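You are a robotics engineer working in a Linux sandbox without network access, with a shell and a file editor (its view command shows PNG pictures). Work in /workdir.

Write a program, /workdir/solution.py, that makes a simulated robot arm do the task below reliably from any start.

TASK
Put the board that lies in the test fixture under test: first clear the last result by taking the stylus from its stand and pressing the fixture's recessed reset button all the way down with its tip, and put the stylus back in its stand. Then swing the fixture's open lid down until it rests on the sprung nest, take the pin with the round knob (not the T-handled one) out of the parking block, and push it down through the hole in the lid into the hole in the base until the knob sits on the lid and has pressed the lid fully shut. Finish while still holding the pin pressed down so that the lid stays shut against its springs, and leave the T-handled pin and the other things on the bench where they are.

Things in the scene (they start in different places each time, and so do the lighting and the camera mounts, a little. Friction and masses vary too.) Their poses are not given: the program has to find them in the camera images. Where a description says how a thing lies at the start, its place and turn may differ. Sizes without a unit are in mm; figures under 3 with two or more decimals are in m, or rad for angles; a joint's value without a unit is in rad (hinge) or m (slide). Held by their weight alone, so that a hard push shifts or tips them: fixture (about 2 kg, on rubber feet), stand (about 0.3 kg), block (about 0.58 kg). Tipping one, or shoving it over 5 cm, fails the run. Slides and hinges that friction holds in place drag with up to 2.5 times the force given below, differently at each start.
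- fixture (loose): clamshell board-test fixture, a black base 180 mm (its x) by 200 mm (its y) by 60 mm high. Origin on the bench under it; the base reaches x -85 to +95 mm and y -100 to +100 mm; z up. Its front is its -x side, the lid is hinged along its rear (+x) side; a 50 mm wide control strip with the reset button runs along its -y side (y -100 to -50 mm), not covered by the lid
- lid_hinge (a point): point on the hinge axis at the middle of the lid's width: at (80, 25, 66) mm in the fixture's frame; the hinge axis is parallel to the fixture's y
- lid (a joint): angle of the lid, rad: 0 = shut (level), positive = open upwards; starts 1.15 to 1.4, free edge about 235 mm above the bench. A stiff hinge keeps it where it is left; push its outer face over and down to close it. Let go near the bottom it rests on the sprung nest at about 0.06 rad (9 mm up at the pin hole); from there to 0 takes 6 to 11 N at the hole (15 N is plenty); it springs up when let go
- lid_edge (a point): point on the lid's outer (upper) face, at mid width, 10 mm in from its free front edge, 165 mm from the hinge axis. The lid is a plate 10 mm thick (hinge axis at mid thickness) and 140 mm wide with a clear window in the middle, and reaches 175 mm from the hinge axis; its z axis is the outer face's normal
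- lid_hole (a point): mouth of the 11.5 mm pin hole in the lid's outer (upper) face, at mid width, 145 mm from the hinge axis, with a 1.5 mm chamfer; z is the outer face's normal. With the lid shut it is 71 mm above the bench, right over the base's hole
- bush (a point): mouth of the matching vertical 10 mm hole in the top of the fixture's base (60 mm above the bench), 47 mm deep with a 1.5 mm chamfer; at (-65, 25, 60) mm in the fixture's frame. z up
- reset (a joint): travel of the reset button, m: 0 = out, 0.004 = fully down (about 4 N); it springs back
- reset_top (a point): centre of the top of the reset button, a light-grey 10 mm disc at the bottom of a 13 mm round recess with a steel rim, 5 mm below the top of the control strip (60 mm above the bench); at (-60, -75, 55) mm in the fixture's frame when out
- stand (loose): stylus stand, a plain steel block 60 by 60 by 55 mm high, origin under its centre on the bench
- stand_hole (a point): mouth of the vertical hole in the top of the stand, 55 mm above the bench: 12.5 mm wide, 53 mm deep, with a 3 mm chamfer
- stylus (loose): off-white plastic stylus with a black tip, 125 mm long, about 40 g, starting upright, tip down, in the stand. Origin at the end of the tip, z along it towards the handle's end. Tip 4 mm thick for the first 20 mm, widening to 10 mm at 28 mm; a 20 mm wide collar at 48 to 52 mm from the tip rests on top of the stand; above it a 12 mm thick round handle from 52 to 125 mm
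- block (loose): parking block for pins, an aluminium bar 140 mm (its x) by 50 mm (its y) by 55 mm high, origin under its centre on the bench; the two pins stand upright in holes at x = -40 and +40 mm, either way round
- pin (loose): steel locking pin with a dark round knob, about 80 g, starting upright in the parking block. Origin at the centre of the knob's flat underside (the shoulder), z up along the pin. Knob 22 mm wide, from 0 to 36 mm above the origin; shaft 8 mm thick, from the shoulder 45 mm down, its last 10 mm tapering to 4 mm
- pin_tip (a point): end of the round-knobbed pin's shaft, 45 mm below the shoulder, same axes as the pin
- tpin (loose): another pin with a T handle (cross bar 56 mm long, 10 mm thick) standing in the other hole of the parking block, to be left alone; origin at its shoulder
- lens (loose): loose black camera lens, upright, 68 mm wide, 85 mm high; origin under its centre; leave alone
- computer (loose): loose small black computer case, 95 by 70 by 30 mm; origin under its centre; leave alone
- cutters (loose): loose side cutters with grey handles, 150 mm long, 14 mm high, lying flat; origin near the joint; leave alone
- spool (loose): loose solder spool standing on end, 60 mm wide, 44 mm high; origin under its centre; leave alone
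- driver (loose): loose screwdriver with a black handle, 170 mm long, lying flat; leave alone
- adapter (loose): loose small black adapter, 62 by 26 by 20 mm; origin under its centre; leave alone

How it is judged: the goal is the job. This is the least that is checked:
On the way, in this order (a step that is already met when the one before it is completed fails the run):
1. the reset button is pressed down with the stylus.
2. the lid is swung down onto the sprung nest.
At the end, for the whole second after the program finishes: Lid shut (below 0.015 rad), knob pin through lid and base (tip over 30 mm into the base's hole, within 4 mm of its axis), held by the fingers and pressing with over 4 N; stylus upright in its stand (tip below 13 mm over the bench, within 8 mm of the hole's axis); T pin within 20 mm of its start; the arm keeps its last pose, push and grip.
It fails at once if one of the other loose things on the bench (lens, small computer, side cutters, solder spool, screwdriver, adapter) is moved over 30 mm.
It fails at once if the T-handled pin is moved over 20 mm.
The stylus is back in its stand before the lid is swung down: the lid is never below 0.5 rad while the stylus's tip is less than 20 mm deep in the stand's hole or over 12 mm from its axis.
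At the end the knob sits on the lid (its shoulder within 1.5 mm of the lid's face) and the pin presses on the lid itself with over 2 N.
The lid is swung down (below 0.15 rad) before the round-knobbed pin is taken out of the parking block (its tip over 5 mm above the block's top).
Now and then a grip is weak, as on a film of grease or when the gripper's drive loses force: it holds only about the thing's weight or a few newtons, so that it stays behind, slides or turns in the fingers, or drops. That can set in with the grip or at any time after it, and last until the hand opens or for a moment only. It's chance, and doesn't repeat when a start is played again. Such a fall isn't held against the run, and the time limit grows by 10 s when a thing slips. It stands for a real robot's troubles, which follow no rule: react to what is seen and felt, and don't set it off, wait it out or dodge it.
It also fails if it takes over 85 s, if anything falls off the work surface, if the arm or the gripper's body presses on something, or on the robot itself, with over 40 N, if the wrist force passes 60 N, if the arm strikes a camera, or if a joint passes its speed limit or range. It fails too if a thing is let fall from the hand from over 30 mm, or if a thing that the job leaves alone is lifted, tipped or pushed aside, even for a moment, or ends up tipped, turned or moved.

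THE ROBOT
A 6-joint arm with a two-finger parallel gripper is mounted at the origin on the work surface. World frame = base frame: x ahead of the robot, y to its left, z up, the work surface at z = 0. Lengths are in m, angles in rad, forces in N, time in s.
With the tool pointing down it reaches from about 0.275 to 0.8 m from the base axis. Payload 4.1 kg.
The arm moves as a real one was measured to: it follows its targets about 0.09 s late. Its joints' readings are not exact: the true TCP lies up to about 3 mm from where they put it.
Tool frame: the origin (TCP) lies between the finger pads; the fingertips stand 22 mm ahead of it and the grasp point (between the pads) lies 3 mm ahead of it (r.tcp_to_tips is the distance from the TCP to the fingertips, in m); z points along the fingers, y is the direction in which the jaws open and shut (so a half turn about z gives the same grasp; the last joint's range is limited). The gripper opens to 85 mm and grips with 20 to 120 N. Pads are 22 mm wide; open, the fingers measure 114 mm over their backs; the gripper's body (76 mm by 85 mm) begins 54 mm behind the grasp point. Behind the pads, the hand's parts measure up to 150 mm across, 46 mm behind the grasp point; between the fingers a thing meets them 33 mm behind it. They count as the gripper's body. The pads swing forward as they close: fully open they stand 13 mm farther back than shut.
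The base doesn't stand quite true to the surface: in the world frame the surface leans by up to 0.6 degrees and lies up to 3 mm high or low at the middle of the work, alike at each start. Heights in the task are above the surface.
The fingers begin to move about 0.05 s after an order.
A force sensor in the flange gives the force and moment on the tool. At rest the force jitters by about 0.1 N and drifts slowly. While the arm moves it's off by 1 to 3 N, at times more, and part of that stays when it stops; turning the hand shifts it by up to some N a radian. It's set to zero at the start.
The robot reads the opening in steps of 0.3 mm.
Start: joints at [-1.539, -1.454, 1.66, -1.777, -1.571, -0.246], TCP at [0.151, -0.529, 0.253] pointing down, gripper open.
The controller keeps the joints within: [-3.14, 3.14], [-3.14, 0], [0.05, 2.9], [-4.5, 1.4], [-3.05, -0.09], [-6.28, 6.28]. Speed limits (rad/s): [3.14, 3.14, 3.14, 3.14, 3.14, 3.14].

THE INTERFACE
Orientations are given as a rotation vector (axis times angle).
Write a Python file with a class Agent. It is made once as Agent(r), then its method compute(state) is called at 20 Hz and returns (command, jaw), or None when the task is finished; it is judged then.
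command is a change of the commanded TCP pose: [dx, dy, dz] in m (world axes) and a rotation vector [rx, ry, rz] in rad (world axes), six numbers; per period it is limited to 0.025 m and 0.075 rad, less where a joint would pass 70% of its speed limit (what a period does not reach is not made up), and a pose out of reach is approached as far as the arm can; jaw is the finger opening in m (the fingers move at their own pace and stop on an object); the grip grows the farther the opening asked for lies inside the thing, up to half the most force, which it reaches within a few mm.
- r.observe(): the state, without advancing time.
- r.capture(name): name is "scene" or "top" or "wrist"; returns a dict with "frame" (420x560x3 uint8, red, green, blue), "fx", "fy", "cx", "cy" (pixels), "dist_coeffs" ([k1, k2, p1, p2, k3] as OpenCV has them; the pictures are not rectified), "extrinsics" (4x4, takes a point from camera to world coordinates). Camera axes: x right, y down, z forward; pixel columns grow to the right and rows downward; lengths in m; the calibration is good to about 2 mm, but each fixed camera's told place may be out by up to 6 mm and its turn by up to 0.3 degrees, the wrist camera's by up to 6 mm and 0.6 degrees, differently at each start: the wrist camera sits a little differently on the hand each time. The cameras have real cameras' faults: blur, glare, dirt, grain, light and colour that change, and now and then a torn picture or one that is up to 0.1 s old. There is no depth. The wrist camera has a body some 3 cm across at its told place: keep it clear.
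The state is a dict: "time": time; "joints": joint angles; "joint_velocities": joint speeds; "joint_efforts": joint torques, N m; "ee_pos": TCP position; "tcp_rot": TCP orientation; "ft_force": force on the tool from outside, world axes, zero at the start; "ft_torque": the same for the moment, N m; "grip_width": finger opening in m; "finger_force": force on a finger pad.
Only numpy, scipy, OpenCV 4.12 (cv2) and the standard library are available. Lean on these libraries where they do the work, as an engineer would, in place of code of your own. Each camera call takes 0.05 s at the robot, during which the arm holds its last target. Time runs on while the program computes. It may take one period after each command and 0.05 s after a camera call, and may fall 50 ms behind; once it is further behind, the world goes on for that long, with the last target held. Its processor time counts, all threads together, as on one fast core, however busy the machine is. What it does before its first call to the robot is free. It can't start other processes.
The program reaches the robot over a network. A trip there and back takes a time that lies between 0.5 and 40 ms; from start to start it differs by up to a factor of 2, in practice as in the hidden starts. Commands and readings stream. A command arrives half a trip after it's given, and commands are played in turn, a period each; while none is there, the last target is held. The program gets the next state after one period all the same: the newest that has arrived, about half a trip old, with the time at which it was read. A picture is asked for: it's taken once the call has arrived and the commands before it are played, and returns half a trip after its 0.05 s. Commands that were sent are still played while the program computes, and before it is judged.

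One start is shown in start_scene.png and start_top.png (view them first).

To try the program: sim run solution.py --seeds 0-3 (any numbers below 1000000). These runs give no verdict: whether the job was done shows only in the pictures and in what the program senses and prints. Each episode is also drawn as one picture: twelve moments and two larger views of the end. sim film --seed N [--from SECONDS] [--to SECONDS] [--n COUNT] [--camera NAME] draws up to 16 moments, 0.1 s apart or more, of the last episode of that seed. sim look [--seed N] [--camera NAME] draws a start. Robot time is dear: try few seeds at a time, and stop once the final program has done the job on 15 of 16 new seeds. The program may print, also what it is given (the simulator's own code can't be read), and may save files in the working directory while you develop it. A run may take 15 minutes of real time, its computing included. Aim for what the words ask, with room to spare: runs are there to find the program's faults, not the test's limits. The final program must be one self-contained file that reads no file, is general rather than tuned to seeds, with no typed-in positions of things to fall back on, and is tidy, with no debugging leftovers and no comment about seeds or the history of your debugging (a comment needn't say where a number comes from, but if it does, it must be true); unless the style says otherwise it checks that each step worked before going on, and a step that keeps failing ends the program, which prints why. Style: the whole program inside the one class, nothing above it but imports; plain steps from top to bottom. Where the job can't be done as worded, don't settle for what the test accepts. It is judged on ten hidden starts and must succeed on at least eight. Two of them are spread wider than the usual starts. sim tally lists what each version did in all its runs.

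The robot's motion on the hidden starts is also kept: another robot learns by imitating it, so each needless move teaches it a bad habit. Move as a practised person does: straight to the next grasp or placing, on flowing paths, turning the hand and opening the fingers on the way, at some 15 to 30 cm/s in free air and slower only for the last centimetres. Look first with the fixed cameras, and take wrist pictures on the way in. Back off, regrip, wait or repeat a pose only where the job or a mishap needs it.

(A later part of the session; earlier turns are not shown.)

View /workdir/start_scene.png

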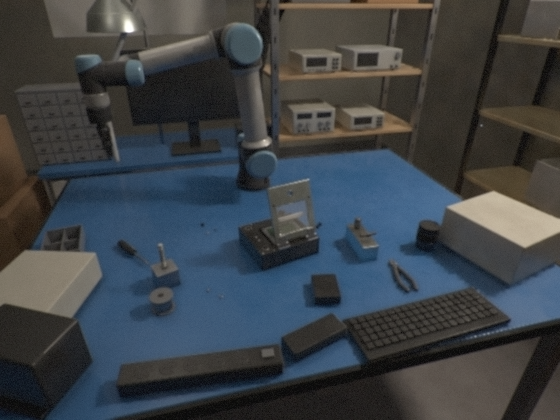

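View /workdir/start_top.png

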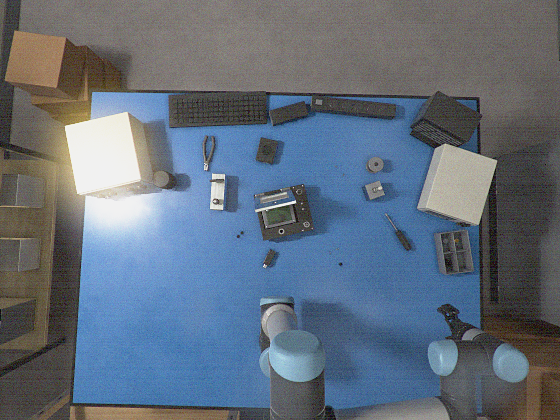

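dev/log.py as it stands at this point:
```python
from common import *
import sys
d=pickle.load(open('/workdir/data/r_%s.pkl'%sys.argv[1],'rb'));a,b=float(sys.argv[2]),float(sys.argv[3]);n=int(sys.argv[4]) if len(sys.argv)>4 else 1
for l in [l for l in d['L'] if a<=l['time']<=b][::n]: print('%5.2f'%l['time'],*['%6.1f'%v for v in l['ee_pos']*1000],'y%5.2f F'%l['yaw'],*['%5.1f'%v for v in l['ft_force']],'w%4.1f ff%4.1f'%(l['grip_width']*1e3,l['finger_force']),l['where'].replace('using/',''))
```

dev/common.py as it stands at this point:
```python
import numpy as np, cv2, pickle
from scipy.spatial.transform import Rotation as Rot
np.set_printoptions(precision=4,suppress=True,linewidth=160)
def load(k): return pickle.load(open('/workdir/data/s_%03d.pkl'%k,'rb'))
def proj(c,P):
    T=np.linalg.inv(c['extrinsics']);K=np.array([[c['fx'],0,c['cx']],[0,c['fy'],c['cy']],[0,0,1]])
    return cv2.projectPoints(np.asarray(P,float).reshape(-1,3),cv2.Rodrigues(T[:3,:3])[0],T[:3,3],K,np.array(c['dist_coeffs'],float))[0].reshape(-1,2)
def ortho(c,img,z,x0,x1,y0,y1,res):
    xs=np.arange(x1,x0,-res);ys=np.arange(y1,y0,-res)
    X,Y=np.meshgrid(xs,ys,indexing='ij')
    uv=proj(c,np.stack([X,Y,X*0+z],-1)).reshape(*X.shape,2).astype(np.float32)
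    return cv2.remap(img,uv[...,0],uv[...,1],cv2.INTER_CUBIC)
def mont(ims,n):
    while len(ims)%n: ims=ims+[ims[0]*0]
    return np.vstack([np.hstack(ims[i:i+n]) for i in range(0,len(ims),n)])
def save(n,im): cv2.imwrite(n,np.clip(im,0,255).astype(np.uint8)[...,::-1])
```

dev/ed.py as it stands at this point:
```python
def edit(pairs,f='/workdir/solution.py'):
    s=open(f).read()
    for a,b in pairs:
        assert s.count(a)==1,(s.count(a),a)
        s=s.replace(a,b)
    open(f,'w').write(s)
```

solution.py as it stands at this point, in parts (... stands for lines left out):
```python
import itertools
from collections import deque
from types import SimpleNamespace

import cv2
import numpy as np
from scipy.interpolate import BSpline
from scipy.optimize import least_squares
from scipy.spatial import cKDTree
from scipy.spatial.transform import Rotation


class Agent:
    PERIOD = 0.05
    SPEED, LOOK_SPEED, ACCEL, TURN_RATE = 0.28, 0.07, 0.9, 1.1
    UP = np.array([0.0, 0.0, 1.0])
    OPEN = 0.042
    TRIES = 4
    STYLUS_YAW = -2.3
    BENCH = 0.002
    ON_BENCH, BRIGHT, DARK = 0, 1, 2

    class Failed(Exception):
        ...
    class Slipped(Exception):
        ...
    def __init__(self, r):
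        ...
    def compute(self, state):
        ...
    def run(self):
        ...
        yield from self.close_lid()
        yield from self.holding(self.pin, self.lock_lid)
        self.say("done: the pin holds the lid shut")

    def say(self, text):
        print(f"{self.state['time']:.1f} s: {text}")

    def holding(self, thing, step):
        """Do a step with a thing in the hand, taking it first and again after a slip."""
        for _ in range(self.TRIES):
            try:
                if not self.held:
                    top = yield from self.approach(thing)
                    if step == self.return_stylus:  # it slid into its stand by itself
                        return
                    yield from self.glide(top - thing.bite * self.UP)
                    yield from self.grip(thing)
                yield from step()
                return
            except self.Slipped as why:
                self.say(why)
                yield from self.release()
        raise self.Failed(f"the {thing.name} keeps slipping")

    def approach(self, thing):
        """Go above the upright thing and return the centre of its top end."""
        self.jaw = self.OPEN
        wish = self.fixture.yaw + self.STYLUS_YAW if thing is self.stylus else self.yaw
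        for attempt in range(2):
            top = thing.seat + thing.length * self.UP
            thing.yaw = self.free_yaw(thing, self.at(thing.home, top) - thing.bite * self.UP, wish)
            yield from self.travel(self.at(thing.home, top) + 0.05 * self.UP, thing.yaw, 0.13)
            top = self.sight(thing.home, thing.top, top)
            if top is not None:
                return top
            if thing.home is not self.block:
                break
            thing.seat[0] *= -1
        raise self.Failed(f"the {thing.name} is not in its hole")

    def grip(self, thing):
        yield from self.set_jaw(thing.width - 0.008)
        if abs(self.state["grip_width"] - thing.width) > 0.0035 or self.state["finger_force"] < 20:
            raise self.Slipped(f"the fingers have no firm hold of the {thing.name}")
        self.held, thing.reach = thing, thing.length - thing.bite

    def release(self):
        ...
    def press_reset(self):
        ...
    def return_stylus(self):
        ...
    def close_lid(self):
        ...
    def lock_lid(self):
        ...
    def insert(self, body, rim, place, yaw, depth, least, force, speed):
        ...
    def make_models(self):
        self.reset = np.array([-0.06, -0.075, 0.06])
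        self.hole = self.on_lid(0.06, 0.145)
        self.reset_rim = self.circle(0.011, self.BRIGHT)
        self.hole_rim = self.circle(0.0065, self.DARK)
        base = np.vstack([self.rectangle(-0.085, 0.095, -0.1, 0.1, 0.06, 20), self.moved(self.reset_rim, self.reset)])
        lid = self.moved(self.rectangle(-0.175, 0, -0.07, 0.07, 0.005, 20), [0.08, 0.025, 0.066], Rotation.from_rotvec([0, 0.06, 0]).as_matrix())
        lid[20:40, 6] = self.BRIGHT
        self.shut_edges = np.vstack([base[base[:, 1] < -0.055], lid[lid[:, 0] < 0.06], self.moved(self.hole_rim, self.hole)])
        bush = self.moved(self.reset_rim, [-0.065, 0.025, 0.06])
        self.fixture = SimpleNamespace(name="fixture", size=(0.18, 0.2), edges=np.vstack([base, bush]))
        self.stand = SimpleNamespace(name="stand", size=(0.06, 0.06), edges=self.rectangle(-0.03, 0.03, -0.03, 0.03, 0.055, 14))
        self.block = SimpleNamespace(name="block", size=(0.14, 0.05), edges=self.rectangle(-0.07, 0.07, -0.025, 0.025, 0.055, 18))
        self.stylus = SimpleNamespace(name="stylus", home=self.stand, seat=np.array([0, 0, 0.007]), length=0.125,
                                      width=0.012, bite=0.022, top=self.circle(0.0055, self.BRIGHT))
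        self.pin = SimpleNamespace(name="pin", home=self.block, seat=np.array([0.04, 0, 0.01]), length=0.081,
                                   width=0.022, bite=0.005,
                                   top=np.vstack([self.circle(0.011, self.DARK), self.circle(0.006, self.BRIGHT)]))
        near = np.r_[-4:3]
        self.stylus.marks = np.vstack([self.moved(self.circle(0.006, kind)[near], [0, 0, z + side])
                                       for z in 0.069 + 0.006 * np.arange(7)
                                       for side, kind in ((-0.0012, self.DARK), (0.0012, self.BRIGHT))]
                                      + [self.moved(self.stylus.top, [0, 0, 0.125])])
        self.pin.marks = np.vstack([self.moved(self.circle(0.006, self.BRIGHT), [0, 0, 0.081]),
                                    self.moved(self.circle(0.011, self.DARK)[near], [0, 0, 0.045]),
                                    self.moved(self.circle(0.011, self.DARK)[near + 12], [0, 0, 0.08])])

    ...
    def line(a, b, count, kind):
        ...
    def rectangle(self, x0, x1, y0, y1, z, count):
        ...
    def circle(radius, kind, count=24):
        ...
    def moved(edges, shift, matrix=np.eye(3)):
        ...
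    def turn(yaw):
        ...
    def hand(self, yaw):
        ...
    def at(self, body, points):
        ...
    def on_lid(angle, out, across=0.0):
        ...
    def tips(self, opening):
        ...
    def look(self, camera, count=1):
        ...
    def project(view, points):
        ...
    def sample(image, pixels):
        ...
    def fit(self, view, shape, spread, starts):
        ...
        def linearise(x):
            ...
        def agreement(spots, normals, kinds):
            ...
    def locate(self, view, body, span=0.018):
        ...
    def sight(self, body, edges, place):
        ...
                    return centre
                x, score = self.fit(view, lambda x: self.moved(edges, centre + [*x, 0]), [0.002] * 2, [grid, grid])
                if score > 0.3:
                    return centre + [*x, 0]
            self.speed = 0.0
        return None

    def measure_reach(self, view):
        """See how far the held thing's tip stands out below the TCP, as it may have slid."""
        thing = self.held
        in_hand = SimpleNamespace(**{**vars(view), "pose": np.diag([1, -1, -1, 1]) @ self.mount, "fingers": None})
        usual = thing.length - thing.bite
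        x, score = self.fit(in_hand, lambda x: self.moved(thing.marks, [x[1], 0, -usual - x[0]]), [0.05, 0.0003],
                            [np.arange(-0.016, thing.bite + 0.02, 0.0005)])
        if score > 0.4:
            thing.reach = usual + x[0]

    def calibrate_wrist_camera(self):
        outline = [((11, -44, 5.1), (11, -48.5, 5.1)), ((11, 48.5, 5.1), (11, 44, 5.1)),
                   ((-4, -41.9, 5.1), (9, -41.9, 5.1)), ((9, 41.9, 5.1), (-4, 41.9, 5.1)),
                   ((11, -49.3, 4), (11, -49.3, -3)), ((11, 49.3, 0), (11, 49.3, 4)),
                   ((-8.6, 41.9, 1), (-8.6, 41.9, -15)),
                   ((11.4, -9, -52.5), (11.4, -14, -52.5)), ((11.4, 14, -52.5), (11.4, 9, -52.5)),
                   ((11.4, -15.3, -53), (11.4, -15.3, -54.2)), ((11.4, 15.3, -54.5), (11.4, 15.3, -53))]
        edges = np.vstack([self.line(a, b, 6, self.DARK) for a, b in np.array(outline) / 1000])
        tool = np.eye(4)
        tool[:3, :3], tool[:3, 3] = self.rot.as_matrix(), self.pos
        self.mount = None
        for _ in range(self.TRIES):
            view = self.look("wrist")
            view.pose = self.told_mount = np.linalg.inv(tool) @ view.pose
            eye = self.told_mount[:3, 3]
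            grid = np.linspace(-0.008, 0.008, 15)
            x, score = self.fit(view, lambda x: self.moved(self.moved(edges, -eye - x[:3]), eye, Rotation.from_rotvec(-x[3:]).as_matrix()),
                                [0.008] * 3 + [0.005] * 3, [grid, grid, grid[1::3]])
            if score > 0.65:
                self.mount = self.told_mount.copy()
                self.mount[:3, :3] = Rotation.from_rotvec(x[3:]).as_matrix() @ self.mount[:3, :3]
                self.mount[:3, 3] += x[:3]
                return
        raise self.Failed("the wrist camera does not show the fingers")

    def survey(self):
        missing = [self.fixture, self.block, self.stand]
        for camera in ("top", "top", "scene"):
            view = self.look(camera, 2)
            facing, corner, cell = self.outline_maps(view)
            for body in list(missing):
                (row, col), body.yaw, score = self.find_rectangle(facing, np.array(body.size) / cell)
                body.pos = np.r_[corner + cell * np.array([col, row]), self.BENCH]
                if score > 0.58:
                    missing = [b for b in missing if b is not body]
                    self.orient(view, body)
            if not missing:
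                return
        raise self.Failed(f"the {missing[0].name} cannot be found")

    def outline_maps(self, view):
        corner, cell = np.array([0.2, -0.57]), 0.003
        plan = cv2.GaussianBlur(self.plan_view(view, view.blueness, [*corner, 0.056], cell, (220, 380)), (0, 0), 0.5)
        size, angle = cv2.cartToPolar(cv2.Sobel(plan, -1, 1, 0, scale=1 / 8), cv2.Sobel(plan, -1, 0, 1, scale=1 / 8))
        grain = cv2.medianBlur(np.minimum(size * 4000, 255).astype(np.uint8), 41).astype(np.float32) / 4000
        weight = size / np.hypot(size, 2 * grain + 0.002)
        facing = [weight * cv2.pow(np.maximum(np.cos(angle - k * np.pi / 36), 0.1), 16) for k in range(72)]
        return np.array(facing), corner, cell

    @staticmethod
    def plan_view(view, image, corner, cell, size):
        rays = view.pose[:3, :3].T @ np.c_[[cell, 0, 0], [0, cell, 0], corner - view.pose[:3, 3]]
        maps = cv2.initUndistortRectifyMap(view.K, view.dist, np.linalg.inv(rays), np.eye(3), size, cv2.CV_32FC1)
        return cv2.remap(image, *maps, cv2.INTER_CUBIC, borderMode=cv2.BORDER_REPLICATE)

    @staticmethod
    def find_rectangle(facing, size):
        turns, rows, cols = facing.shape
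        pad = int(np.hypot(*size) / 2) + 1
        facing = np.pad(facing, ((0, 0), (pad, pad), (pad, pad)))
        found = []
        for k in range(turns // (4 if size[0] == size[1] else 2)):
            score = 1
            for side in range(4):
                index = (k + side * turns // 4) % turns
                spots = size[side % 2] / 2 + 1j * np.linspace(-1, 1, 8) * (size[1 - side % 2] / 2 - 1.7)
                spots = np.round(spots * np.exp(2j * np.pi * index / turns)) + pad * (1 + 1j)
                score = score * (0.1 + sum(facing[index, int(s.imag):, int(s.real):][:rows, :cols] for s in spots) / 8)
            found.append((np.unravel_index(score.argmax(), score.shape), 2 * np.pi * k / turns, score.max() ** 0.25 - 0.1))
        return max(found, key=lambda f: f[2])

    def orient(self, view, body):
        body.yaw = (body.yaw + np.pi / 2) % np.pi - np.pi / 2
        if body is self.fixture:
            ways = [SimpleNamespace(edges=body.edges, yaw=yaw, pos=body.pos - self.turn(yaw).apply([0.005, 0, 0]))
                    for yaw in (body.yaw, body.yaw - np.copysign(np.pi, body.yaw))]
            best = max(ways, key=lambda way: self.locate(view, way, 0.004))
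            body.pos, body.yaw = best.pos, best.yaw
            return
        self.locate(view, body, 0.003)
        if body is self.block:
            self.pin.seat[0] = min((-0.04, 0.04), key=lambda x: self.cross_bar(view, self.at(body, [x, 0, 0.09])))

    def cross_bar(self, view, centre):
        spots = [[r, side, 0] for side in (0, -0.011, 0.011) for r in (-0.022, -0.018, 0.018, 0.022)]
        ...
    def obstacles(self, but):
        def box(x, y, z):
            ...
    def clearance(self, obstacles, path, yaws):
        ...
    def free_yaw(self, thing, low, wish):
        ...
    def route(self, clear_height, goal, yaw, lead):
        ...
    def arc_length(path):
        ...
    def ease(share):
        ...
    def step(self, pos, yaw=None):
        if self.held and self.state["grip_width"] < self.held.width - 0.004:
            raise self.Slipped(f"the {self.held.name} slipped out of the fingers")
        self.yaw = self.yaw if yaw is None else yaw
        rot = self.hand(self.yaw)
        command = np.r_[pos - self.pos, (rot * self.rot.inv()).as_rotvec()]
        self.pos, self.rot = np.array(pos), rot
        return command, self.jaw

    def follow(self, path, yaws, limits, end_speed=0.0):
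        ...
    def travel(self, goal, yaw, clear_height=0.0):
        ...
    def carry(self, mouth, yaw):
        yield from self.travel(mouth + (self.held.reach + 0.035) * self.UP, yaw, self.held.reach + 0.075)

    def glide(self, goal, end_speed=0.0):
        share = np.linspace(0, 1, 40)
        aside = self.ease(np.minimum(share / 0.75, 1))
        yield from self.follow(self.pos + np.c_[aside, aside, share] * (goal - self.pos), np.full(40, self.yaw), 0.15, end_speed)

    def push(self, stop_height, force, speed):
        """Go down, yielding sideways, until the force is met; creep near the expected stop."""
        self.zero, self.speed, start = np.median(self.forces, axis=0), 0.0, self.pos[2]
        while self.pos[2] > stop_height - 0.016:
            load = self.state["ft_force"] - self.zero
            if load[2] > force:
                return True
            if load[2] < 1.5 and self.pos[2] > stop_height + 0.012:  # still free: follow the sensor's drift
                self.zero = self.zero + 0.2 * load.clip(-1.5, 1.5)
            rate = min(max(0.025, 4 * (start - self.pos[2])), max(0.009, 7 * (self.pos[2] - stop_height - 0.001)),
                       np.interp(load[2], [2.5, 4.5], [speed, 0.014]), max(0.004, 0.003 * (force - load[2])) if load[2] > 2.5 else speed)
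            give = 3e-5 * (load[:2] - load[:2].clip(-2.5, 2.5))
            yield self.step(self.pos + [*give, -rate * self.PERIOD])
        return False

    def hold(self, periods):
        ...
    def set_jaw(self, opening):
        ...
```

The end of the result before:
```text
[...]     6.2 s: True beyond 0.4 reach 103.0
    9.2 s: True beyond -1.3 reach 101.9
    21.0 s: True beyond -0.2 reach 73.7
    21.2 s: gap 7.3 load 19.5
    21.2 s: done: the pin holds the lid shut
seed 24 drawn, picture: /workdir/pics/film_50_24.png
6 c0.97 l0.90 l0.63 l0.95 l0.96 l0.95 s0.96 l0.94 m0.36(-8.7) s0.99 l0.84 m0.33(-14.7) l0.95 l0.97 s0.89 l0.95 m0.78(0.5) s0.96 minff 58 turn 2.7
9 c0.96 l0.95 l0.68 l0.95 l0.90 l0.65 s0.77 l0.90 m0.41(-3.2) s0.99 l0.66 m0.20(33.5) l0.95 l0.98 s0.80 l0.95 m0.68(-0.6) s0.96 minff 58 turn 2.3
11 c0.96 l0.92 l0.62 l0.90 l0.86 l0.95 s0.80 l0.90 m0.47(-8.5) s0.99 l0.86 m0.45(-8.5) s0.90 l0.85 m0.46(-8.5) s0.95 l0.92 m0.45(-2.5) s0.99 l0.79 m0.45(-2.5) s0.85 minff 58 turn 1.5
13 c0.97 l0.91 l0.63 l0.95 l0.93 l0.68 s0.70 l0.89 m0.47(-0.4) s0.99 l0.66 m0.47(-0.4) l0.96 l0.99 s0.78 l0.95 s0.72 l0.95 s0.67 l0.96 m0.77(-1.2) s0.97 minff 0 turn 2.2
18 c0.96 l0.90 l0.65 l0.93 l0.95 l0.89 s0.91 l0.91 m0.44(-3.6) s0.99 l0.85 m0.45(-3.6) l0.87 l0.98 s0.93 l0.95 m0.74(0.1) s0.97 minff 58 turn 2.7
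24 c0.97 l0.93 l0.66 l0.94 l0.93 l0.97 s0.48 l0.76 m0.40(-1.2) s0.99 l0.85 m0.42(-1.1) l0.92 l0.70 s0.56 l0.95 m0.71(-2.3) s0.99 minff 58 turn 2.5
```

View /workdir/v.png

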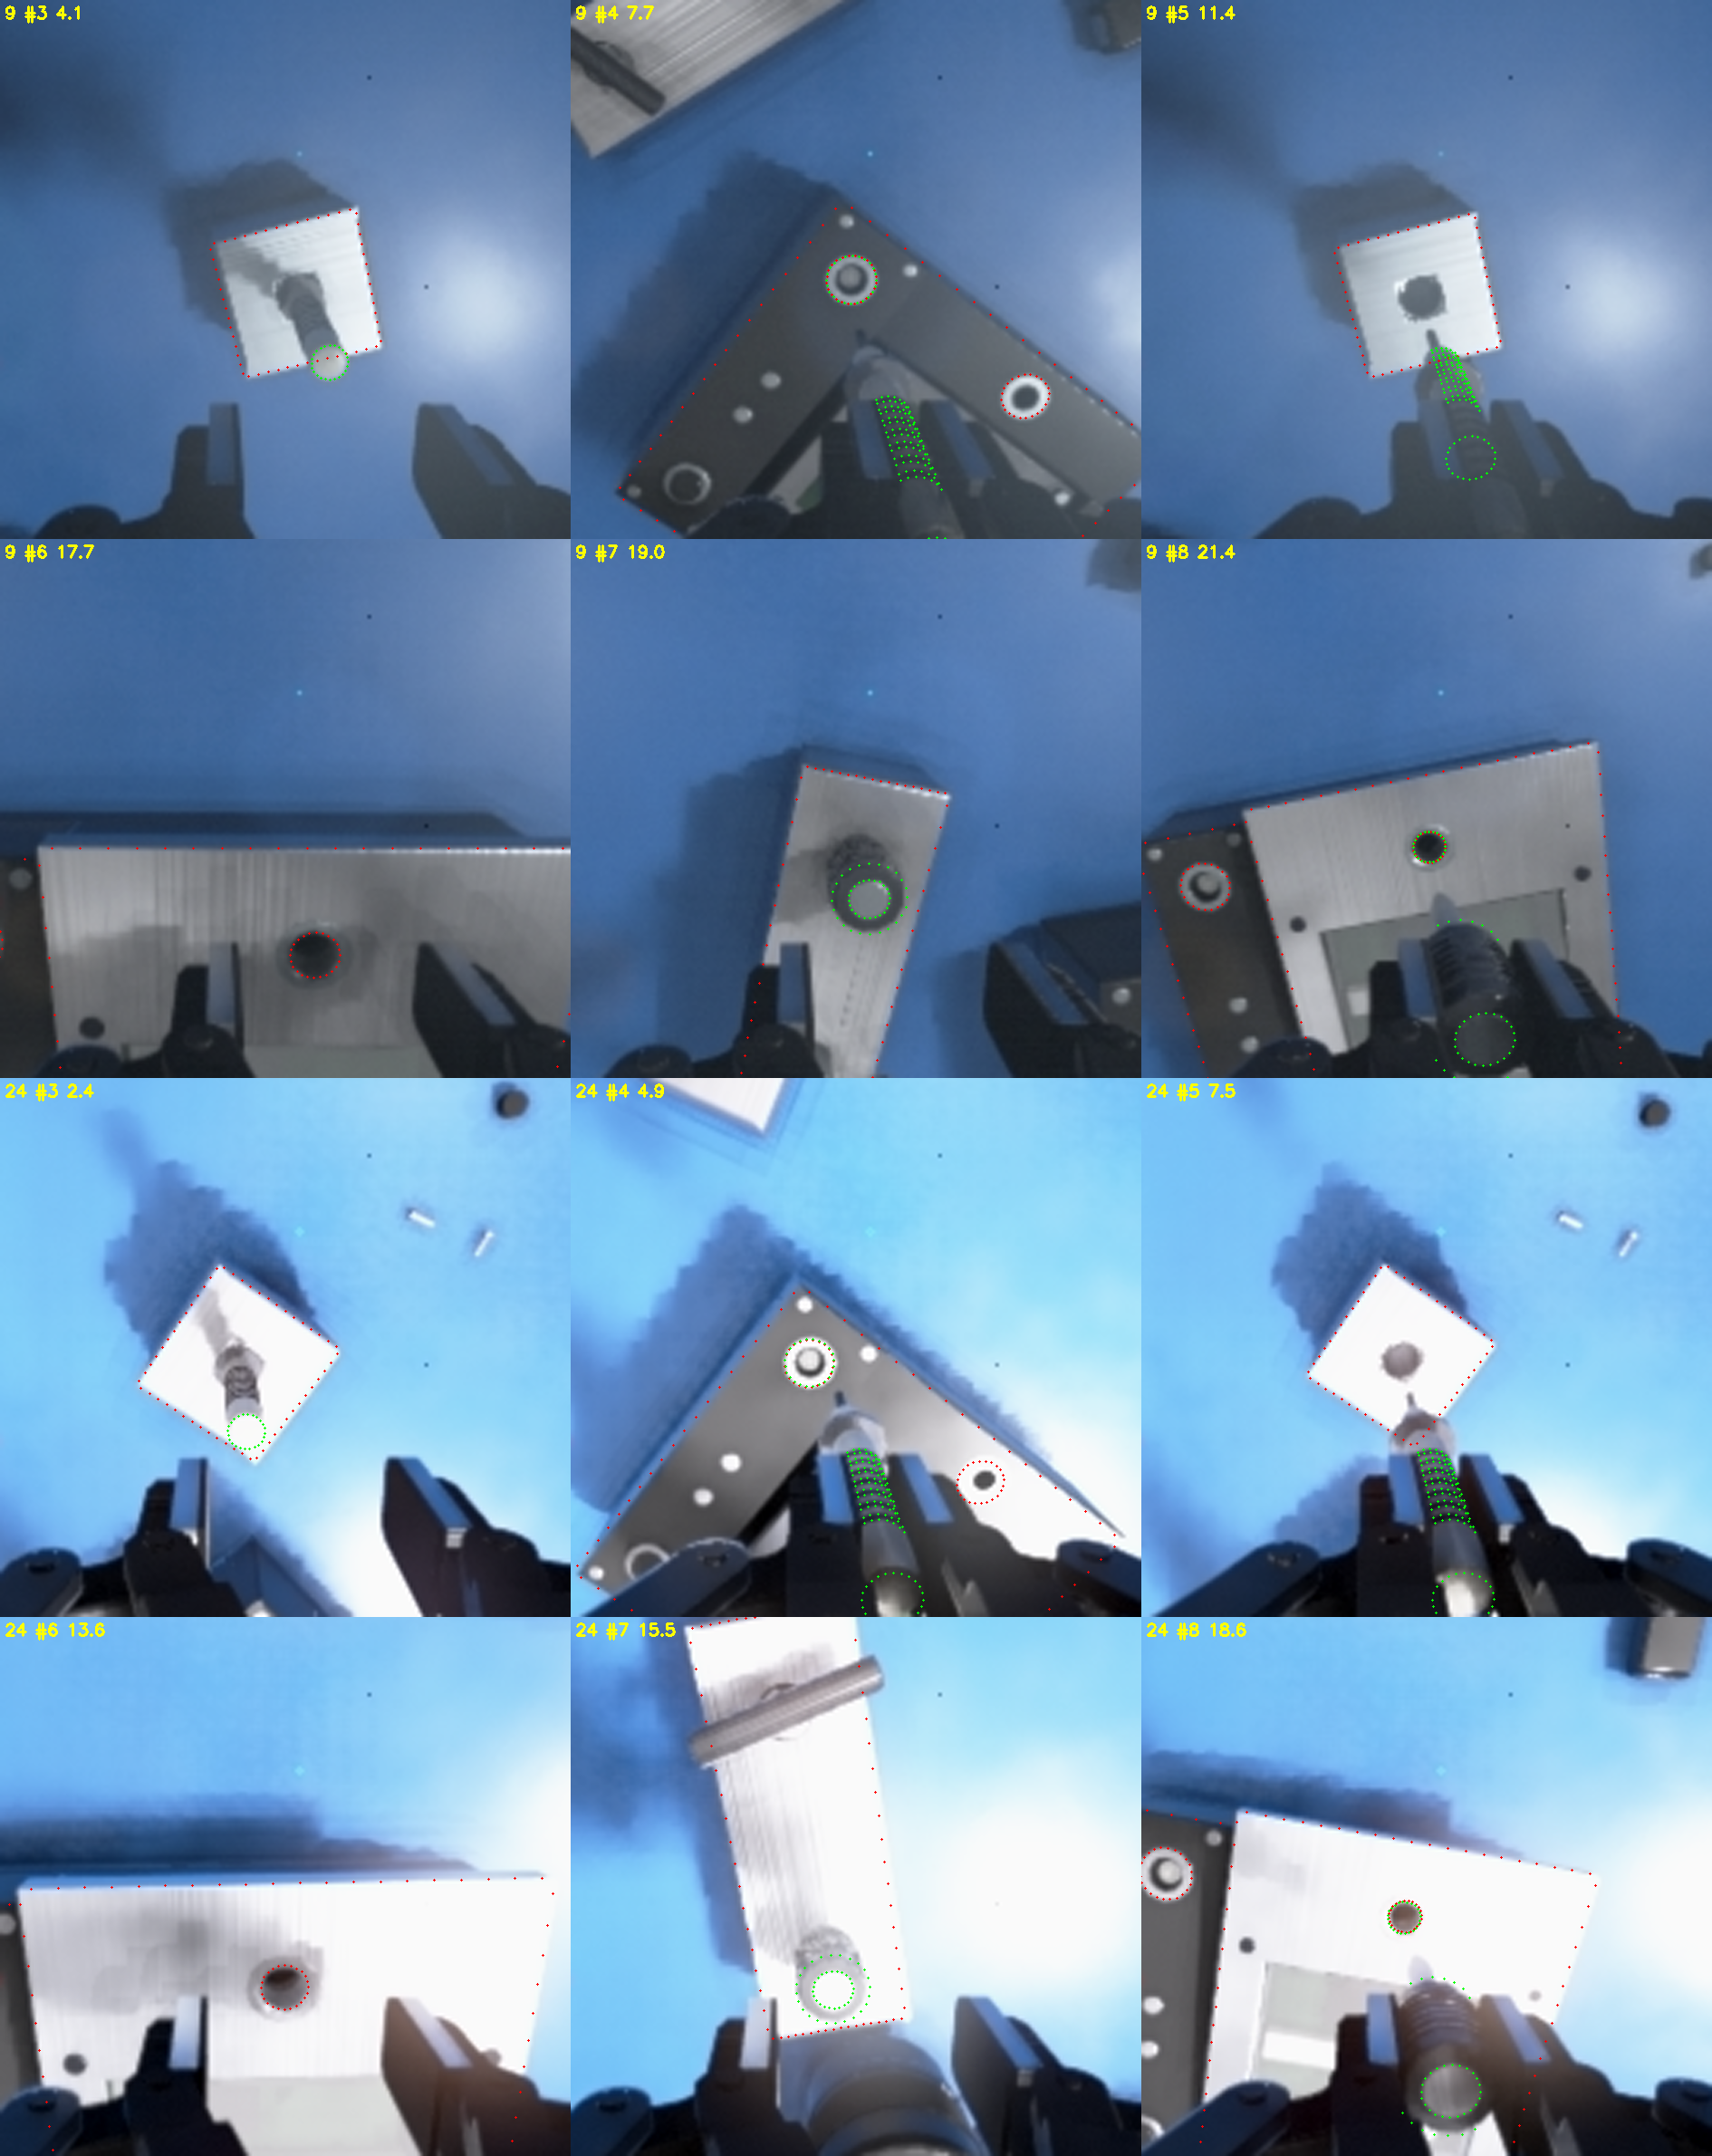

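```bash
cd /workdir; python3 dev/log.py 13 16.7 19.6 1 | cut -c1-110; python3 dev/log.py 11 5.4 6.3; python3 dev/log.py 11 9.3 9.8;  cat > dev/stripe.py <<'E'
from common import *
from scipy.ndimage import gaussian_filter1d as gf
import glob
for fn in sorted(glob.glob('/workdir/data/r_*.pkl')):
    d=pickle.load(open(fn,'rb'));o=[]
    for i in (4,5):
        c=dict(d['pics'][i],extrinsics=d['mount']);z=np.arange(-.03,.07,.0005)
        light=np.log(cv2.GaussianBlur(c['frame'].astype(np.float32),(0,0),.7).sum(2)+30)
        p=np.mean([cv2.remap(light,proj(c,np.c_[0*z+.006*np.cos(a),0*z+.006*np.sin(a),z]).astype(np.float32)[None],None,cv2.INTER_LINEAR)[0] for a in (-.7,-.5,-.3,-.1,.1)],0)
        p=gf(p,1)-gf(p,4);R=np.arange(.088,.142,.0005)
        rings=R[:,None]-(.069+.006*np.arange(7))
        f=lambda q:np.interp(q,z,p)
        dip=np.minimum(f(rings-.003),f(rings+.003))-f(rings)
        s=np.sort(dip,1)[:,:2].mean(1)*100
        k=s.argmax();o.append('%.1f %.2f 2nd %.2f'%(R[k]*1e3,s[k],s[abs(R-R[k])>.003].max()))
    print(fn[16:],o)
E
cd dev; python3 stripe.py
```

```text
16.72  570.3  183.7   88.4 y-3.49 F   4.4  -0.3   1.1 w22.4 ff 0.2 holding/grip/set_jaw
16.77  570.4  183.7   88.6 y-3.49 F   4.6   1.7   2.4 w20.3 ff58.5 holding/grip/set_jaw
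16.82  570.4  183.7   88.6 y-3.49 F   5.0   1.7   2.3 w20.3 ff58.5 holding/grip/set_jaw
16.87  570.4  183.7   88.6 y-3.49 F   4.7   2.1   2.2 w20.3 ff58.5 holding/lock_lid/insert/travel/follow
16.92  570.4  183.7   88.6 y-3.49 F   5.4   1.5   0.8 w20.3 ff58.5 holding/lock_lid/insert/travel/follow
16.97  570.2  183.7   89.3 y-3.49 F   4.8   0.8  -0.7 w20.3 ff58.4 holding/lock_lid/insert/travel/follow
17.02  570.1  183.7   91.1 y-3.49 F   4.7   1.1  -1.9 w21.6 ff10.3 holding/lock_lid/insert/travel/follow
17.07  570.1  183.7   94.6 y-3.49 F   4.0   2.1  -2.6 w21.6 ff 6.8 holding/lock_lid/insert/travel/follow
17.12  570.1  183.7  100.3 y-3.49 F   3.5   0.9  -1.8 w21.6 ff 4.9 holding/lock_lid/insert/travel/follow
17.17  570.1  183.7  108.3 y-3.49 F   3.9   1.8  -1.2 w21.6 ff 3.0 holding/lock_lid/insert/travel/follow
17.22  570.2  183.7  118.4 y-3.49 F   3.3   1.7  -0.7 w19.3 ff 0.0 holding/lock_lid/insert/travel/follow
17.27  570.2  183.7  130.5 y-3.49 F   3.8   3.0  -0.4 w14.3 ff 0.0 holding/release/set_jaw
17.32  570.5  183.7  143.4 y-3.49 F   4.1   1.6   3.4 w14.0 ff 0.0 holding/release/set_jaw
17.37  571.0  183.8  151.6 y-3.49 F   4.0   2.0   2.6 w18.7 ff 0.0 holding/release/set_jaw
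17.42  570.8  183.8  154.0 y-3.49 F   4.1   1.5   1.4 w26.1 ff 0.0 holding/release/set_jaw
17.47  570.5  183.7  154.2 y-3.49 F   3.9   1.4   0.8 w33.5 ff 0.0 holding/release/set_jaw
17.52  570.4  183.7  154.1 y-3.49 F   4.3   1.5   0.5 w40.7 ff 0.0 holding/approach/travel/follow
17.57  570.3  183.7  154.1 y-3.49 F   4.1   1.7   0.8 w42.0 ff 0.0 holding/approach/travel/follow
17.62  570.3  183.7  154.3 y-3.49 F   4.3   1.2   0.2 w42.0 ff 0.0 holding/approach/travel/follow
17.67  570.3  183.7  154.7 y-3.49 F   3.8   1.5   0.8 w42.0 ff 0.0 holding/approach/travel/follow
17.72  570.4  183.7  154.4 y-3.49 F   3.8   1.1   0.8 w42.0 ff 0.0 holding/approach/travel/follow
17.77  570.5  183.7  152.9 y-3.49 F   4.3   0.7   1.1 w42.0 ff 0.0 holding/approach/travel/follow
17.82  570.5  183.7  150.0 y-3.49 F   2.3   1.2   0.9 w42.0 ff 0.0 holding/glide/follow
17.93  570.2  183.7  143.7 y-3.49 F   3.1   1.1   1.7 w42.0 ff 0.0 holding/glide/follow
17.98  570.4  183.7  141.5 y-3.49 F   3.2   1.5   2.1 w42.0 ff 0.0 holding/glide/follow
18.03  570.5  183.8  137.0 y-3.49 F   4.1   0.7   1.8 w42.0 ff 0.0 holding/glide/follow
18.08  570.5  183.9  130.9 y-3.49 F   4.4   1.5   1.5 w42.0 ff 0.0 holding/glide/follow
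18.13  570.3  184.0  124.0 y-3.49 F   4.3   1.0   0.4 w42.0 ff 0.0 holding/glide/follow
18.18  570.2  184.2  116.9 y-3.49 F   4.2   1.3   1.3 w42.0 ff 0.0 holding/glide/follow
18.23  570.2  184.3  109.8 y-3.49 F   3.4   1.5   0.2 w42.0 ff 0.0 holding/glide/follow
18.28  570.1  184.4  102.9 y-3.49 F   3.6   1.8   0.3 w42.0 ff 0.0 holding/glide/follow
18.33  570.0  184.4   96.9 y-3.49 F   4.3   3.1  -0.3 w42.0 ff 0.0 holding/glide/follow
18.38  569.9  184.4   92.6 y-3.49 F   3.8   2.0  -0.4 w42.0 ff 0.0 holding/grip/set_jaw
18.43  569.9  184.4   90.0 y-3.49 F   4.3   1.6  -0.7 w42.0 ff 0.0 holding/grip/set_jaw
18.48  569.9  184.4   89.0 y-3.49 F   4.1   0.7  -0.3 w37.2 ff 0.0 holding/grip/set_jaw
18.53  570.0  184.4   88.7 y-3.49 F   4.0   0.8   0.3 w29.8 ff 0.0 holding/grip/set_jaw
18.58  570.0  184.4   88.7 y-3.49 F   3.5  -1.6   1.0 w22.4 ff 0.4 holding/grip/set_jaw
18.63  570.2  184.4   88.9 y-3.49 F   3.9   0.7   2.1 w20.3 ff58.5 holding/grip/set_jaw
18.68  570.2  184.3   88.9 y-3.49 F   3.9   0.6   1.8 w20.3 ff58.5 holding/grip/set_jaw
18.73  570.2  184.3   89.0 y-3.49 F   4.2   0.6   1.8 w20.3 ff58.5 holding/lock_lid/insert/travel/follow
18.78  570.1  184.3   89.0 y-3.49 F   4.7   0.6   0.0 w20.3 ff58.6 holding/lock_lid/insert/travel/follow
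18.83  570.0  184.3   89.6 y-3.49 F   3.9   0.7  -1.3 w20.3 ff58.4 holding/lock_lid/insert/travel/follow
18.88  569.9  184.4   91.5 y-3.49 F   4.2   1.5  -1.6 w21.4 ff14.2 holding/lock_lid/insert/travel/follow
18.93  569.8  184.3   95.0 y-3.49 F   4.6   1.5  -2.8 w21.9 ff 3.7 holding/lock_lid/insert/travel/follow
18.98  569.8  184.4  100.7 y-3.49 F   3.9   0.2  -2.6 w21.9 ff 2.7 holding/lock_lid/insert/travel/follow
19.03  569.9  184.3  108.7 y-3.49 F   4.8   0.4  -2.0 w21.9 ff 1.6 holding/lock_lid/insert/travel/follow
19.08  569.9  184.4  118.8 y-3.49 F   4.0   1.1  -1.1 w20.1 ff 0.0 holding/lock_lid/insert/travel/follow
19.13  570.0  184.4  130.9 y-3.49 F   4.0   2.5  -0.5 w14.3 ff 0.0 holding/release/set_jaw
19.18  570.2  184.4  143.7 y-3.49 F   3.5   1.9   3.4 w14.0 ff 0.0 holding/release/set_jaw
19.23  570.8  184.5  152.0 y-3.49 F   4.5   1.7   3.6 w18.7 ff 0.0 holding/release/set_jaw
19.28  570.6  184.5  154.3 y-3.49 F   3.9   1.5   0.7 w26.1 ff 0.0 holding/release/set_jaw
19.33  570.3  184.4  154.6 y-3.49 F   4.3   1.7   0.5 w33.5 ff 0.0 holding/release/set_jaw
19.38  570.2  184.4  154.5 y-3.49 F   4.5   2.0   0.0 w40.7 ff 0.0 holding/approach/travel/follow
19.43  570.1  184.4  154.4 y-3.49 F   4.4   2.0  -0.4 w42.0 ff 0.0 holding/approach/travel/follow
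19.48  570.1  184.2  154.7 y-3.49 F   3.9   2.2  -0.1 w42.0 ff 0.0 holding/approach/travel/follow
19.53  570.2  183.9  155.3 y-3.49 F   4.0   2.0   0.3 w42.0 ff 0.0 holding/approach/travel/follow
19.58  570.3  183.7  155.1 y-3.49 F   4.0   2.1   1.0 w42.0 ff 0.0 holding/approach/travel/follow
 5.47  497.4  -58.8  205.3 y-2.76 F  -1.7   0.8   0.0 w10.6 ff58.4 holding/press_reset/insert/glide/follow
 5.52  497.9  -58.9  202.9 y-2.76 F  -1.2   1.5   1.3 w10.6 ff58.4 holding/press_reset/insert/glide/follow
 5.57  498.9  -58.6  198.5 y-2.76 F  -1.3   0.9   1.1 w10.6 ff58.4 holding/press_reset/insert/glide/follow
 5.62  500.6  -57.9  192.5 y-2.76 F  -1.3   1.7   1.1 w10.6 ff58.4 holding/press_reset/insert/glide/follow
 5.67  502.6  -57.1  185.9 y-2.76 F  -1.4   0.9  -0.4 w10.6 ff58.4 holding/press_reset/insert/glide/follow
 5.72  504.4  -56.4  179.0 y-2.76 F  -1.1   0.3   0.3 w10.6 ff58.4 holding/press_reset/insert/glide/follow
 5.77  505.3  -56.0  172.2 y-2.76 F  -0.9  -0.3  -0.3 w10.6 ff58.4 holding/press_reset/insert/glide/follow
 5.82  505.5  -55.9  166.6 y-2.76 F  -1.0  -0.1  -1.2 w10.6 ff58.4 holding/press_reset/insert/push
 5.87  505.5  -55.8  162.8 y-2.76 F  -0.2   0.2  -0.2 w10.6 ff58.4 holding/press_reset/insert/push
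 5.92  505.5  -55.8  160.7 y-2.76 F  -0.7   0.9   1.6 w10.6 ff58.4 holding/press_reset/insert/push
 5.97  505.6  -55.8  159.5 y-2.76 F  -1.1   1.2   2.6 w10.6 ff58.4 holding/press_reset/insert/push
 6.02  505.7  -55.8  158.5 y-2.76 F  -1.5   1.7   3.2 w10.6 ff58.5 holding/press_reset/insert/push
 6.07  505.7  -55.8  157.6 y-2.76 F  -1.7   1.7   4.3 w10.6 ff58.6 holding/press_reset/insert/push
 6.12  505.7  -55.8  156.7 y-2.76 F  -2.9   1.8   6.4 w10.6 ff59.0 holding/press_reset/insert/push
 6.17  505.9  -55.9  156.2 y-2.76 F  -3.1   2.3  11.4 w10.6 ff59.5 holding/press_reset/insert/glide/follow
 6.22  506.0  -55.9  155.9 y-2.76 F  -3.6   2.5  13.0 w10.6 ff59.7 holding/press_reset/insert/glide/follow
 6.27  505.9  -55.9  156.1 y-2.76 F  -2.9   2.1   7.0 w10.6 ff59.2 holding/press_reset/insert/glide/follow
 9.30  505.6  -56.0  177.1 y-2.76 F  -0.0   1.6   0.5 w10.6 ff58.7 holding/press_reset/insert/glide/follow
 9.35  501.3  -57.7  175.1 y-2.76 F  -0.9   1.6  -0.1 w10.6 ff58.7 holding/press_reset/insert/glide/follow
 9.40  497.4  -59.2  173.1 y-2.76 F  -1.9   1.6   0.0 w10.6 ff58.7 holding/press_reset/insert/glide/follow
 9.45  495.1  -60.1  171.1 y-2.76 F  -1.6   1.5   0.5 w10.6 ff58.7 holding/press_reset/insert/push
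 9.50  494.3  -60.5  169.0 y-2.76 F  -1.0   0.5  -1.0 w10.6 ff58.7 holding/press_reset/insert/push
 9.55  494.0  -60.6  167.3 y-2.76 F  -1.3   1.3  -0.4 w10.6 ff58.7 holding/press_reset/insert/push
 9.60  494.0  -60.6  166.1 y-2.76 F  -1.3   1.6   2.4 w10.6 ff58.9 holding/press_reset/insert/push
 9.65  494.2  -60.7  165.4 y-2.76 F  -1.7   2.2  11.5 w10.6 ff59.8 holding/press_reset/insert/glide/follow
 9.70  494.4  -60.7  164.9 y-2.76 F  -3.0   2.3  16.5 w10.6 ff60.3 holding/press_reset/insert/glide/follow
 9.75  494.3  -60.7  164.9 y-2.76 F  -2.6   2.6   9.2 w10.6 ff59.6 holding/press_reset/insert/glide/follow
 9.80  493.9  -60.6  166.0 y-2.76 F  -1.4   1.4  -0.7 w10.6 ff58.7 holding/press_reset/insert/glide/follow
0.pkl ['101.5 8.21 2nd 3.66', '101.0 3.90 2nd 1.27']
1.pkl ['101.5 8.16 2nd 3.10', '101.5 6.54 2nd 2.61']
11.pkl ['100.0 11.19 2nd 5.24', '100.0 9.05 2nd 4.21']
12.pkl ['99.0 7.91 2nd 2.02', '99.5 9.93 2nd 3.71']
13.pkl ['102.0 8.52 2nd 5.06', '102.0 8.29 2nd 5.08']
18.pkl ['99.0 9.19 2nd 3.80', '99.0 9.20 2nd 3.66']
2.pkl ['101.0 1.86 2nd 0.84', '101.0 8.06 2nd 3.52']
24.pkl ['101.5 6.83 2nd 1.48', '101.5 6.01 2nd 1.42']
3.pkl ['101.5 10.41 2nd 5.08', '101.5 10.04 2nd 4.42']
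4.pkl ['100.0 10.15 2nd 4.27', '100.0 8.91 2nd 3.30']
5.pkl ['101.5 6.26 2nd 3.46', '101.5 5.84 2nd 3.38']
6.pkl ['100.0 9.12 2nd 3.47', '100.0 8.07 2nd 2.50']
9.pkl ['99.5 4.11 2nd 1.68', '99.5 1.27 2nd 0.45']
```

```bash
cd /workdir/dev; python3 - <<'E'
from common import *
import glob
for fn in sorted(glob.glob('/workdir/data/r_*.pkl')):
    d=pickle.load(open(fn,'rb'));L=d['L'];t=np.array([l['time'] for l in L]);z=np.array([l['ee_pos'][2] for l in L]);o=[]
    for f in d['F']:
        c=d['pics'][f['pic']]
        if f['by']=='locate' and c['name']=='wrist':
            T=c['extrinsics']@np.linalg.inv(d['told']);tt=np.arange(c['t']-.3,c['t'],.002);age=c['t']-tt[abs(np.interp(tt,t,z)-T[2,3]).argmin()]
            o.append('%3.0f/%4.1f'%(age*1e3,f['x'][2]*1e3))
    print(fn[16:],*o,'  z %.1f'%(d['B']['fixture'][0][2]*1e3))
E
```

```text
0.pkl  46/ 0.2  46/ 1.7  92/-0.0  84/-0.3  46/ 0.1  46/ 0.3   z 1.9
1.pkl  84/ 0.5  54/ 2.3  46/ 0.3  54/ 0.6  46/ 0.5 134/-0.3   z 2.7
11.pkl  48/-0.2 136/ 0.3  40/ 0.3  48/ 0.1  40/ 0.2  42/ 0.0   z 2.9
12.pkl  54/-0.5  46/ 0.3  46/-0.5  54/ 2.1 118/ 1.1  46/-0.4   z 2.0
13.pkl  48/ 0.2  54/ 0.4  54/ 0.1  46/-0.1  46/ 0.5  56/ 0.4  56/ 0.4 126/ 0.1   z 2.5
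18.pkl  94/ 0.4  46/ 0.2  54/ 0.3  54/ 0.3  54/ 0.2  46/-0.0   z 2.3
2.pkl  54/ 0.3  46/ 0.8 126/ 0.5  54/ 1.0  46/ 0.4  46/-0.6   z 1.5
24.pkl  46/-0.1  92/ 0.1  82/-0.1  50/ 0.8  46/ 0.4  50/ 0.4   z 3.1
3.pkl  46/ 0.1  46/ 0.2  54/ 0.1 126/ 1.2   6/ 0.0 126/ 1.1  46/-0.1   z 1.2
4.pkl  46/-0.3  50/ 0.2 126/-0.3 126/ 2.1  10/ 0.0  50/ 0.2  50/-0.3   z 2.0
5.pkl  46/ 0.5  50/ 1.7 134/ 0.4  50/ 0.3  58/ 0.2  50/-0.3   z 1.9
6.pkl  48/ 0.5  54/ 1.1  46/ 0.5  54/ 0.0  46/ 0.4 136/ 0.2   z 3.2
9.pkl 116/ 0.2 134/ 0.7  46/ 0.2 126/-0.3  46/ 0.4 136/-0.0   z 2.5
```

```bash
cd /workdir/dev; python3 - <<'E'
from ed import edit
s=open('../solution.py').read()
def sub(a,b,new):
    global s
    i=s.index(a);j=s.index(b,i);s=s[:i]+new+s[j:]
sub("    def measure_reach","    def calibrate_wrist_camera",'''    def measure_reach(self, view):
        """See how far the held thing's tip stands out below the TCP, as it may have slid."""
        thing = self.held
        in_hand = SimpleNamespace(**{**vars(view), "pose": np.diag([1, -1, -1, 1]) @ self.mount, "fingers": None})
        reaches = thing.length + np.arange(-thing.bite - 0.016, 0.02, 0.0005)
        if thing is self.pin:
            x, score = self.fit(in_hand, lambda x: self.moved(self.knob, [x[1], 0, -x[0]]), [0.1, 0.0003], [reaches])
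            if score > 0.4:
                thing.reach = x[0]
            return
        # The stylus's handle has seven dark rings: take the reach at which even the faintest show.
        below = np.arange(-0.03, 0.085, 0.0005)
        strips = np.array([np.c_[0 * below + x, 0 * below + y, -below] for x, y in self.circle(0.006, self.DARK)[np.r_[-3:1], :2]])
        light = self.sample(view.light, self.project(in_hand, strips).reshape(len(strips), -1, 2)).mean(0)
        light = gaussian_filter1d(light, 1) - gaussian_filter1d(light, 4)
        rings = reaches[:, None] - (0.069 + 0.006 * np.arange(7))
        over, on, under = (np.interp(rings + d, below, light) for d in (-0.003, 0, 0.003))
        faintest = np.sort(np.minimum(over, under) - on)[:, :2].mean(1)
        if faintest.max() > 0.012:
            thing.reach = reaches[faintest.argmax()]

''')
sub("        self.stylus.marks =","        self.pin.marks","")
s=s.replace("self.pin.marks","self.knob")
sub("    def holding","    def approach",'''    def holding(self, thing, step):
        """Do a step with a thing in the hand, taking it first and again after a slip."""
        for _ in range(self.GRIP_TRIES):
            try:
                if not self.held:
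                    if not self.over_seat(thing, 0.02):
                        yield from self.approach(thing)
                    if step == self.return_stylus:  # the slip has left it in its stand
                        return
                    yield from self.glide(thing.grasp)
                    yield from self.grip(thing)
                    thing.reach = thing.length - thing.bite
                yield from step()
                return
            except self.Slipped as why:
                self.say(why)
                self.held = None
                if self.state["grip_width"] > thing.width - 0.004 and self.over_seat(thing):
                    yield from self.push(thing.grasp[2], 5.0, 0.05, 0.0)
                yield from self.release()
        raise self.Failed(f"the {thing.name} keeps slipping")

    def over_seat(self, thing, height=0.06):
        """Whether the hand is straight above where it took the thing, by less than the height."""
        off = self.pos - thing.grasp
        return np.hypot(*off[:2]) < 0.003 and off[2] < height

''')
sub("    def survey","    def outline_maps",'''    def survey(self):
        """Find the fixture, the block and the stand from the fixed cameras, looking again while in doubt."""
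        bodies = (self.fixture, self.block, self.stand)
        sureness = np.zeros(3)
        for camera in ("top", "top", "scene"):
            view = self.look(camera, 2)
            facing, corner, cell = self.outline_maps(view)
            free = np.ones(facing.shape[1:], np.float32)
            for i, body in enumerate(bodies):
                if sureness[i] < 0.6:
                    (row, col), yaw, score = self.find_rectangle(facing, np.array(body.size) / cell, free)
                    if score > sureness[i]:
                        body.pos, body.yaw, sureness[i] = np.r_[corner + cell * np.array([col, row]), self.BENCH], yaw, score
                        self.orient(view, body)
                cv2.circle(free, ((body.pos[:2] - corner) / cell).astype(int).tolist(), int(0.4 * max(body.size) / cell), 0, -1)
            if sureness.min() >= 0.6:
                return
        if sureness.min() < 0.4:
            raise self.Failed(f"the {bodies[sureness.argmin()].name} cannot be found")

''')
sub("    def orient","        self.locate(view, body, 0.003)",'''    def orient(self, view, body):
        """Refine a found rectangle and tell which way round the body lies."""
        if body is self.fixture:
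            ways = [SimpleNamespace(edges=body.edges, yaw=yaw, pos=body.pos - self.turn(yaw).apply([0.005, 0, 0]))
                    for yaw in body.yaw % (np.pi / 2) + np.arange(-2, 2) * np.pi / 2]
            best = max(ways, key=lambda way: self.locate(view, way, 0.012))
            body.pos, body.yaw = best.pos, best.yaw
            return
''')
open('../solution.py','w').write(s)
edit([
("from scipy.optimize","from scipy.ndimage import gaussian_filter1d\nfrom scipy.optimize"),
("    TRIES = 4\n","    TRIES, GRIP_TRIES = 4, 6\n"),("OPEN = 0.042","OPEN = 0.038"),
("def find_rectangle(facing, size):","def find_rectangle(facing, size, free):"),("            score = 1\n","            score = free\n"),
("            if top is not None:\n                return top\n","            if top is not None:\n                thing.grasp = top - thing.bite * self.UP\n                return\n"),
("self.held, thing.reach = thing, thing.length - thing.bite","self.held = thing"),
("bite=0.022,","bite=0.022, grasp=np.zeros(3),"),("bite=0.005,","bite=0.005, grasp=np.zeros(3),"),
("def push(self, stop_height, force, speed):","def push(self, stop_height, force, speed, overrun=0.016):"),("stop_height - 0.016:","stop_height - overrun:"),
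("max(0.009, 7 *","max(0.007, 7 *"),
("""slipped out of the fingers")
""","""slipped out of the fingers")
        if self.held and self.state["finger_force"] < 20 and self.over_seat(self.held):
            raise self.Slipped(f"the grip on the {self.held.name} is weak")
"""),
])
E
cat > off.py <<'E'
from common import *
import sys,time;sys.path.insert(0,'..')
from solution import Agent
class R:
    tcp_to_tips=.022
    def __init__(s,d,sc=False): s.d=d;s.n=0;s.sc=sc
    def observe(s): return s.d['state']
    def capture(s,n):
        s.n+=1;c=s.d[n][s.n%3]
        return dict(c,frame=c['frame']*0+200) if s.sc and n=='top' else c
if __name__=='__main__':
  for k in range(30):
    a=Agent(R(load(k)));t=time.process_time();a.calibrate_wrist_camera();a.survey();t=time.process_time()-t
    b=Agent(R(load(k),1));b.mount=None
    try: b.survey();e=[round(1e3*np.linalg.norm(getattr(a,n).pos-getattr(b,n).pos)) for n in ('fixture','stand','block')],round(a.fixture.yaw-b.fixture.yaw,2)
    except Agent.Failed as x: e=x
    print(k,a.r.n,'%.2f'%t,a.fixture.pos[:2],'%.2f'%a.fixture.yaw,a.stand.pos[:2],a.block.pos[:2],'far' if a.at(a.block,a.pin.seat)[0]>a.block.pos[0] else 'near',e)
E
python3 off.py
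cat > plan.py <<'E'
from off import *
rng=np.random.default_rng(1);a0=Agent(R(load(0)));a0.calibrate_wrist_camera()
class P(Agent):
    def calibrate_wrist_camera(s): s.mount=a0.mount
    def survey(s): pass
    def look(s,*a): return None
    def locate(s,*a): return 1
    def sight(s,b,e,p): return s.at(b,p)
    def say(s,t): pass
    def push(s,z,*a):
        s.zero=np.array([0,0,-20.]);s.speed=0
        yield s.step(np.r_[s.pos[:2],z]);return True
    def route(s,*a):
        t=time.process_time();p,y=Agent.route(s,*a);t=time.process_time()-t
        s.rs.append((s.clearance(s.obstacles(s.held),p[20:],y[20:]).min(),s.arc_length(p)[-1]-np.linalg.norm(p[0]-p[-1]),abs(y[-1]-y[0]),t,np.hypot(*p[:,:2].T).max()));return p,y
A=[]
for i in range(150):
    a=P(R(load(0)));a.rs=[]
    f=a.fixture;f.pos=np.array([rng.uniform(.46,.68),rng.uniform(-.17,.17),.002]);f.yaw=rng.uniform(-.55,.55);sg=rng.choice([-1,1])
    for b,s,m in ((a.stand,sg,.05),(a.block,-sg,.06)):
        while 1:
            b.pos=np.array([rng.uniform(.33,.72),s*rng.uniform(.12,.46),.002]);b.yaw=rng.uniform(-.8,.8)
            l=a.turn(-f.yaw).apply(b.pos-f.pos)
            if max(abs(l[0]-.005)-.09,abs(l[1])-.1)>m and np.hypot(*b.pos[:2])<.75: break
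    st=dict(a.state);n=0
    while 1:
        st=dict(st,ee_pos=a.pos,grip_width=a.jaw+(.007 if a.jaw<.02 else 0),finger_force=50);o=a.compute(st);n+=1
        if o is None: break
        assert np.linalg.norm(o[0][3:])<.075,o
    r=np.array(a.rs)
    if len(r)==6:A.append(r)
    if len(r)<6 or r[:,0].min()<.008 or r[:,1].max()>.35: print(i,f.pos[:2],round(f.yaw,2),a.turn(-f.yaw).apply(a.stand.pos-f.pos)[:2],r[:,0].round(3),r[:,1].round(2),n/20)
A=np.array(A);print(len(A));print(A.min(0));print(np.median(A,0));print(A.max(0))
E
python3 plan.py
```

```text
150
[[0.0205 0.0019 0.4573 0.0059 0.55  ]
 [0.0217 0.0679 0.     0.0065 0.4337]
 [0.0089 0.0477 0.     0.0061 0.4337]
 [0.0172 0.0269 0.1584 0.0066 0.555 ]
 [0.0314 0.0176 0.     0.0054 0.4593]
 [0.0155 0.0326 0.     0.0053 0.4612]]
[[0.04   0.0031 0.9836 0.0082 0.5977]
 [0.04   0.086  0.2    0.0085 0.6091]
 [0.0184 0.054  0.2    0.0083 0.6091]
 [0.0172 0.1002 0.8416 0.0128 0.6982]
 [0.0314 0.0229 0.2    0.0068 0.637 ]
 [0.04   0.0799 0.     0.0068 0.637 ]]
[[0.04   0.042  2.2514 0.025  0.7494]
 [0.04   0.2016 1.8    0.0519 0.7494]
 [0.0184 0.1725 1.8    0.0541 0.7494]
 [0.0172 0.1576 0.8416 0.0257 0.7946]
 [0.0314 0.035  1.6    0.0086 0.7753]
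 [0.04   0.0817 0.     0.0087 0.7753]]
Traceback (most recent call last):
  File "/workdir/dev/off.py", line 15, in <module>
    try: b.survey();e=[round(1e3*np.linalg.norm(getattr(a,n).pos-getattr(b,n).pos)) for n in ('fixture','stand','block')],round(a.fixture.yaw-b.fixture.yaw,2)
         ~~~~~~~~^^
  File "/workdir/dev/../solution.py", line 427, in survey
    cv2.circle(free, ((body.pos[:2] - corner) / cell).astype(int).tolist(), int(0.4 * max(body.size) / cell), 0, -1)
                       ^^^^^^^^
AttributeError: 'types.SimpleNamespace' object has no attribute 'pos'
```

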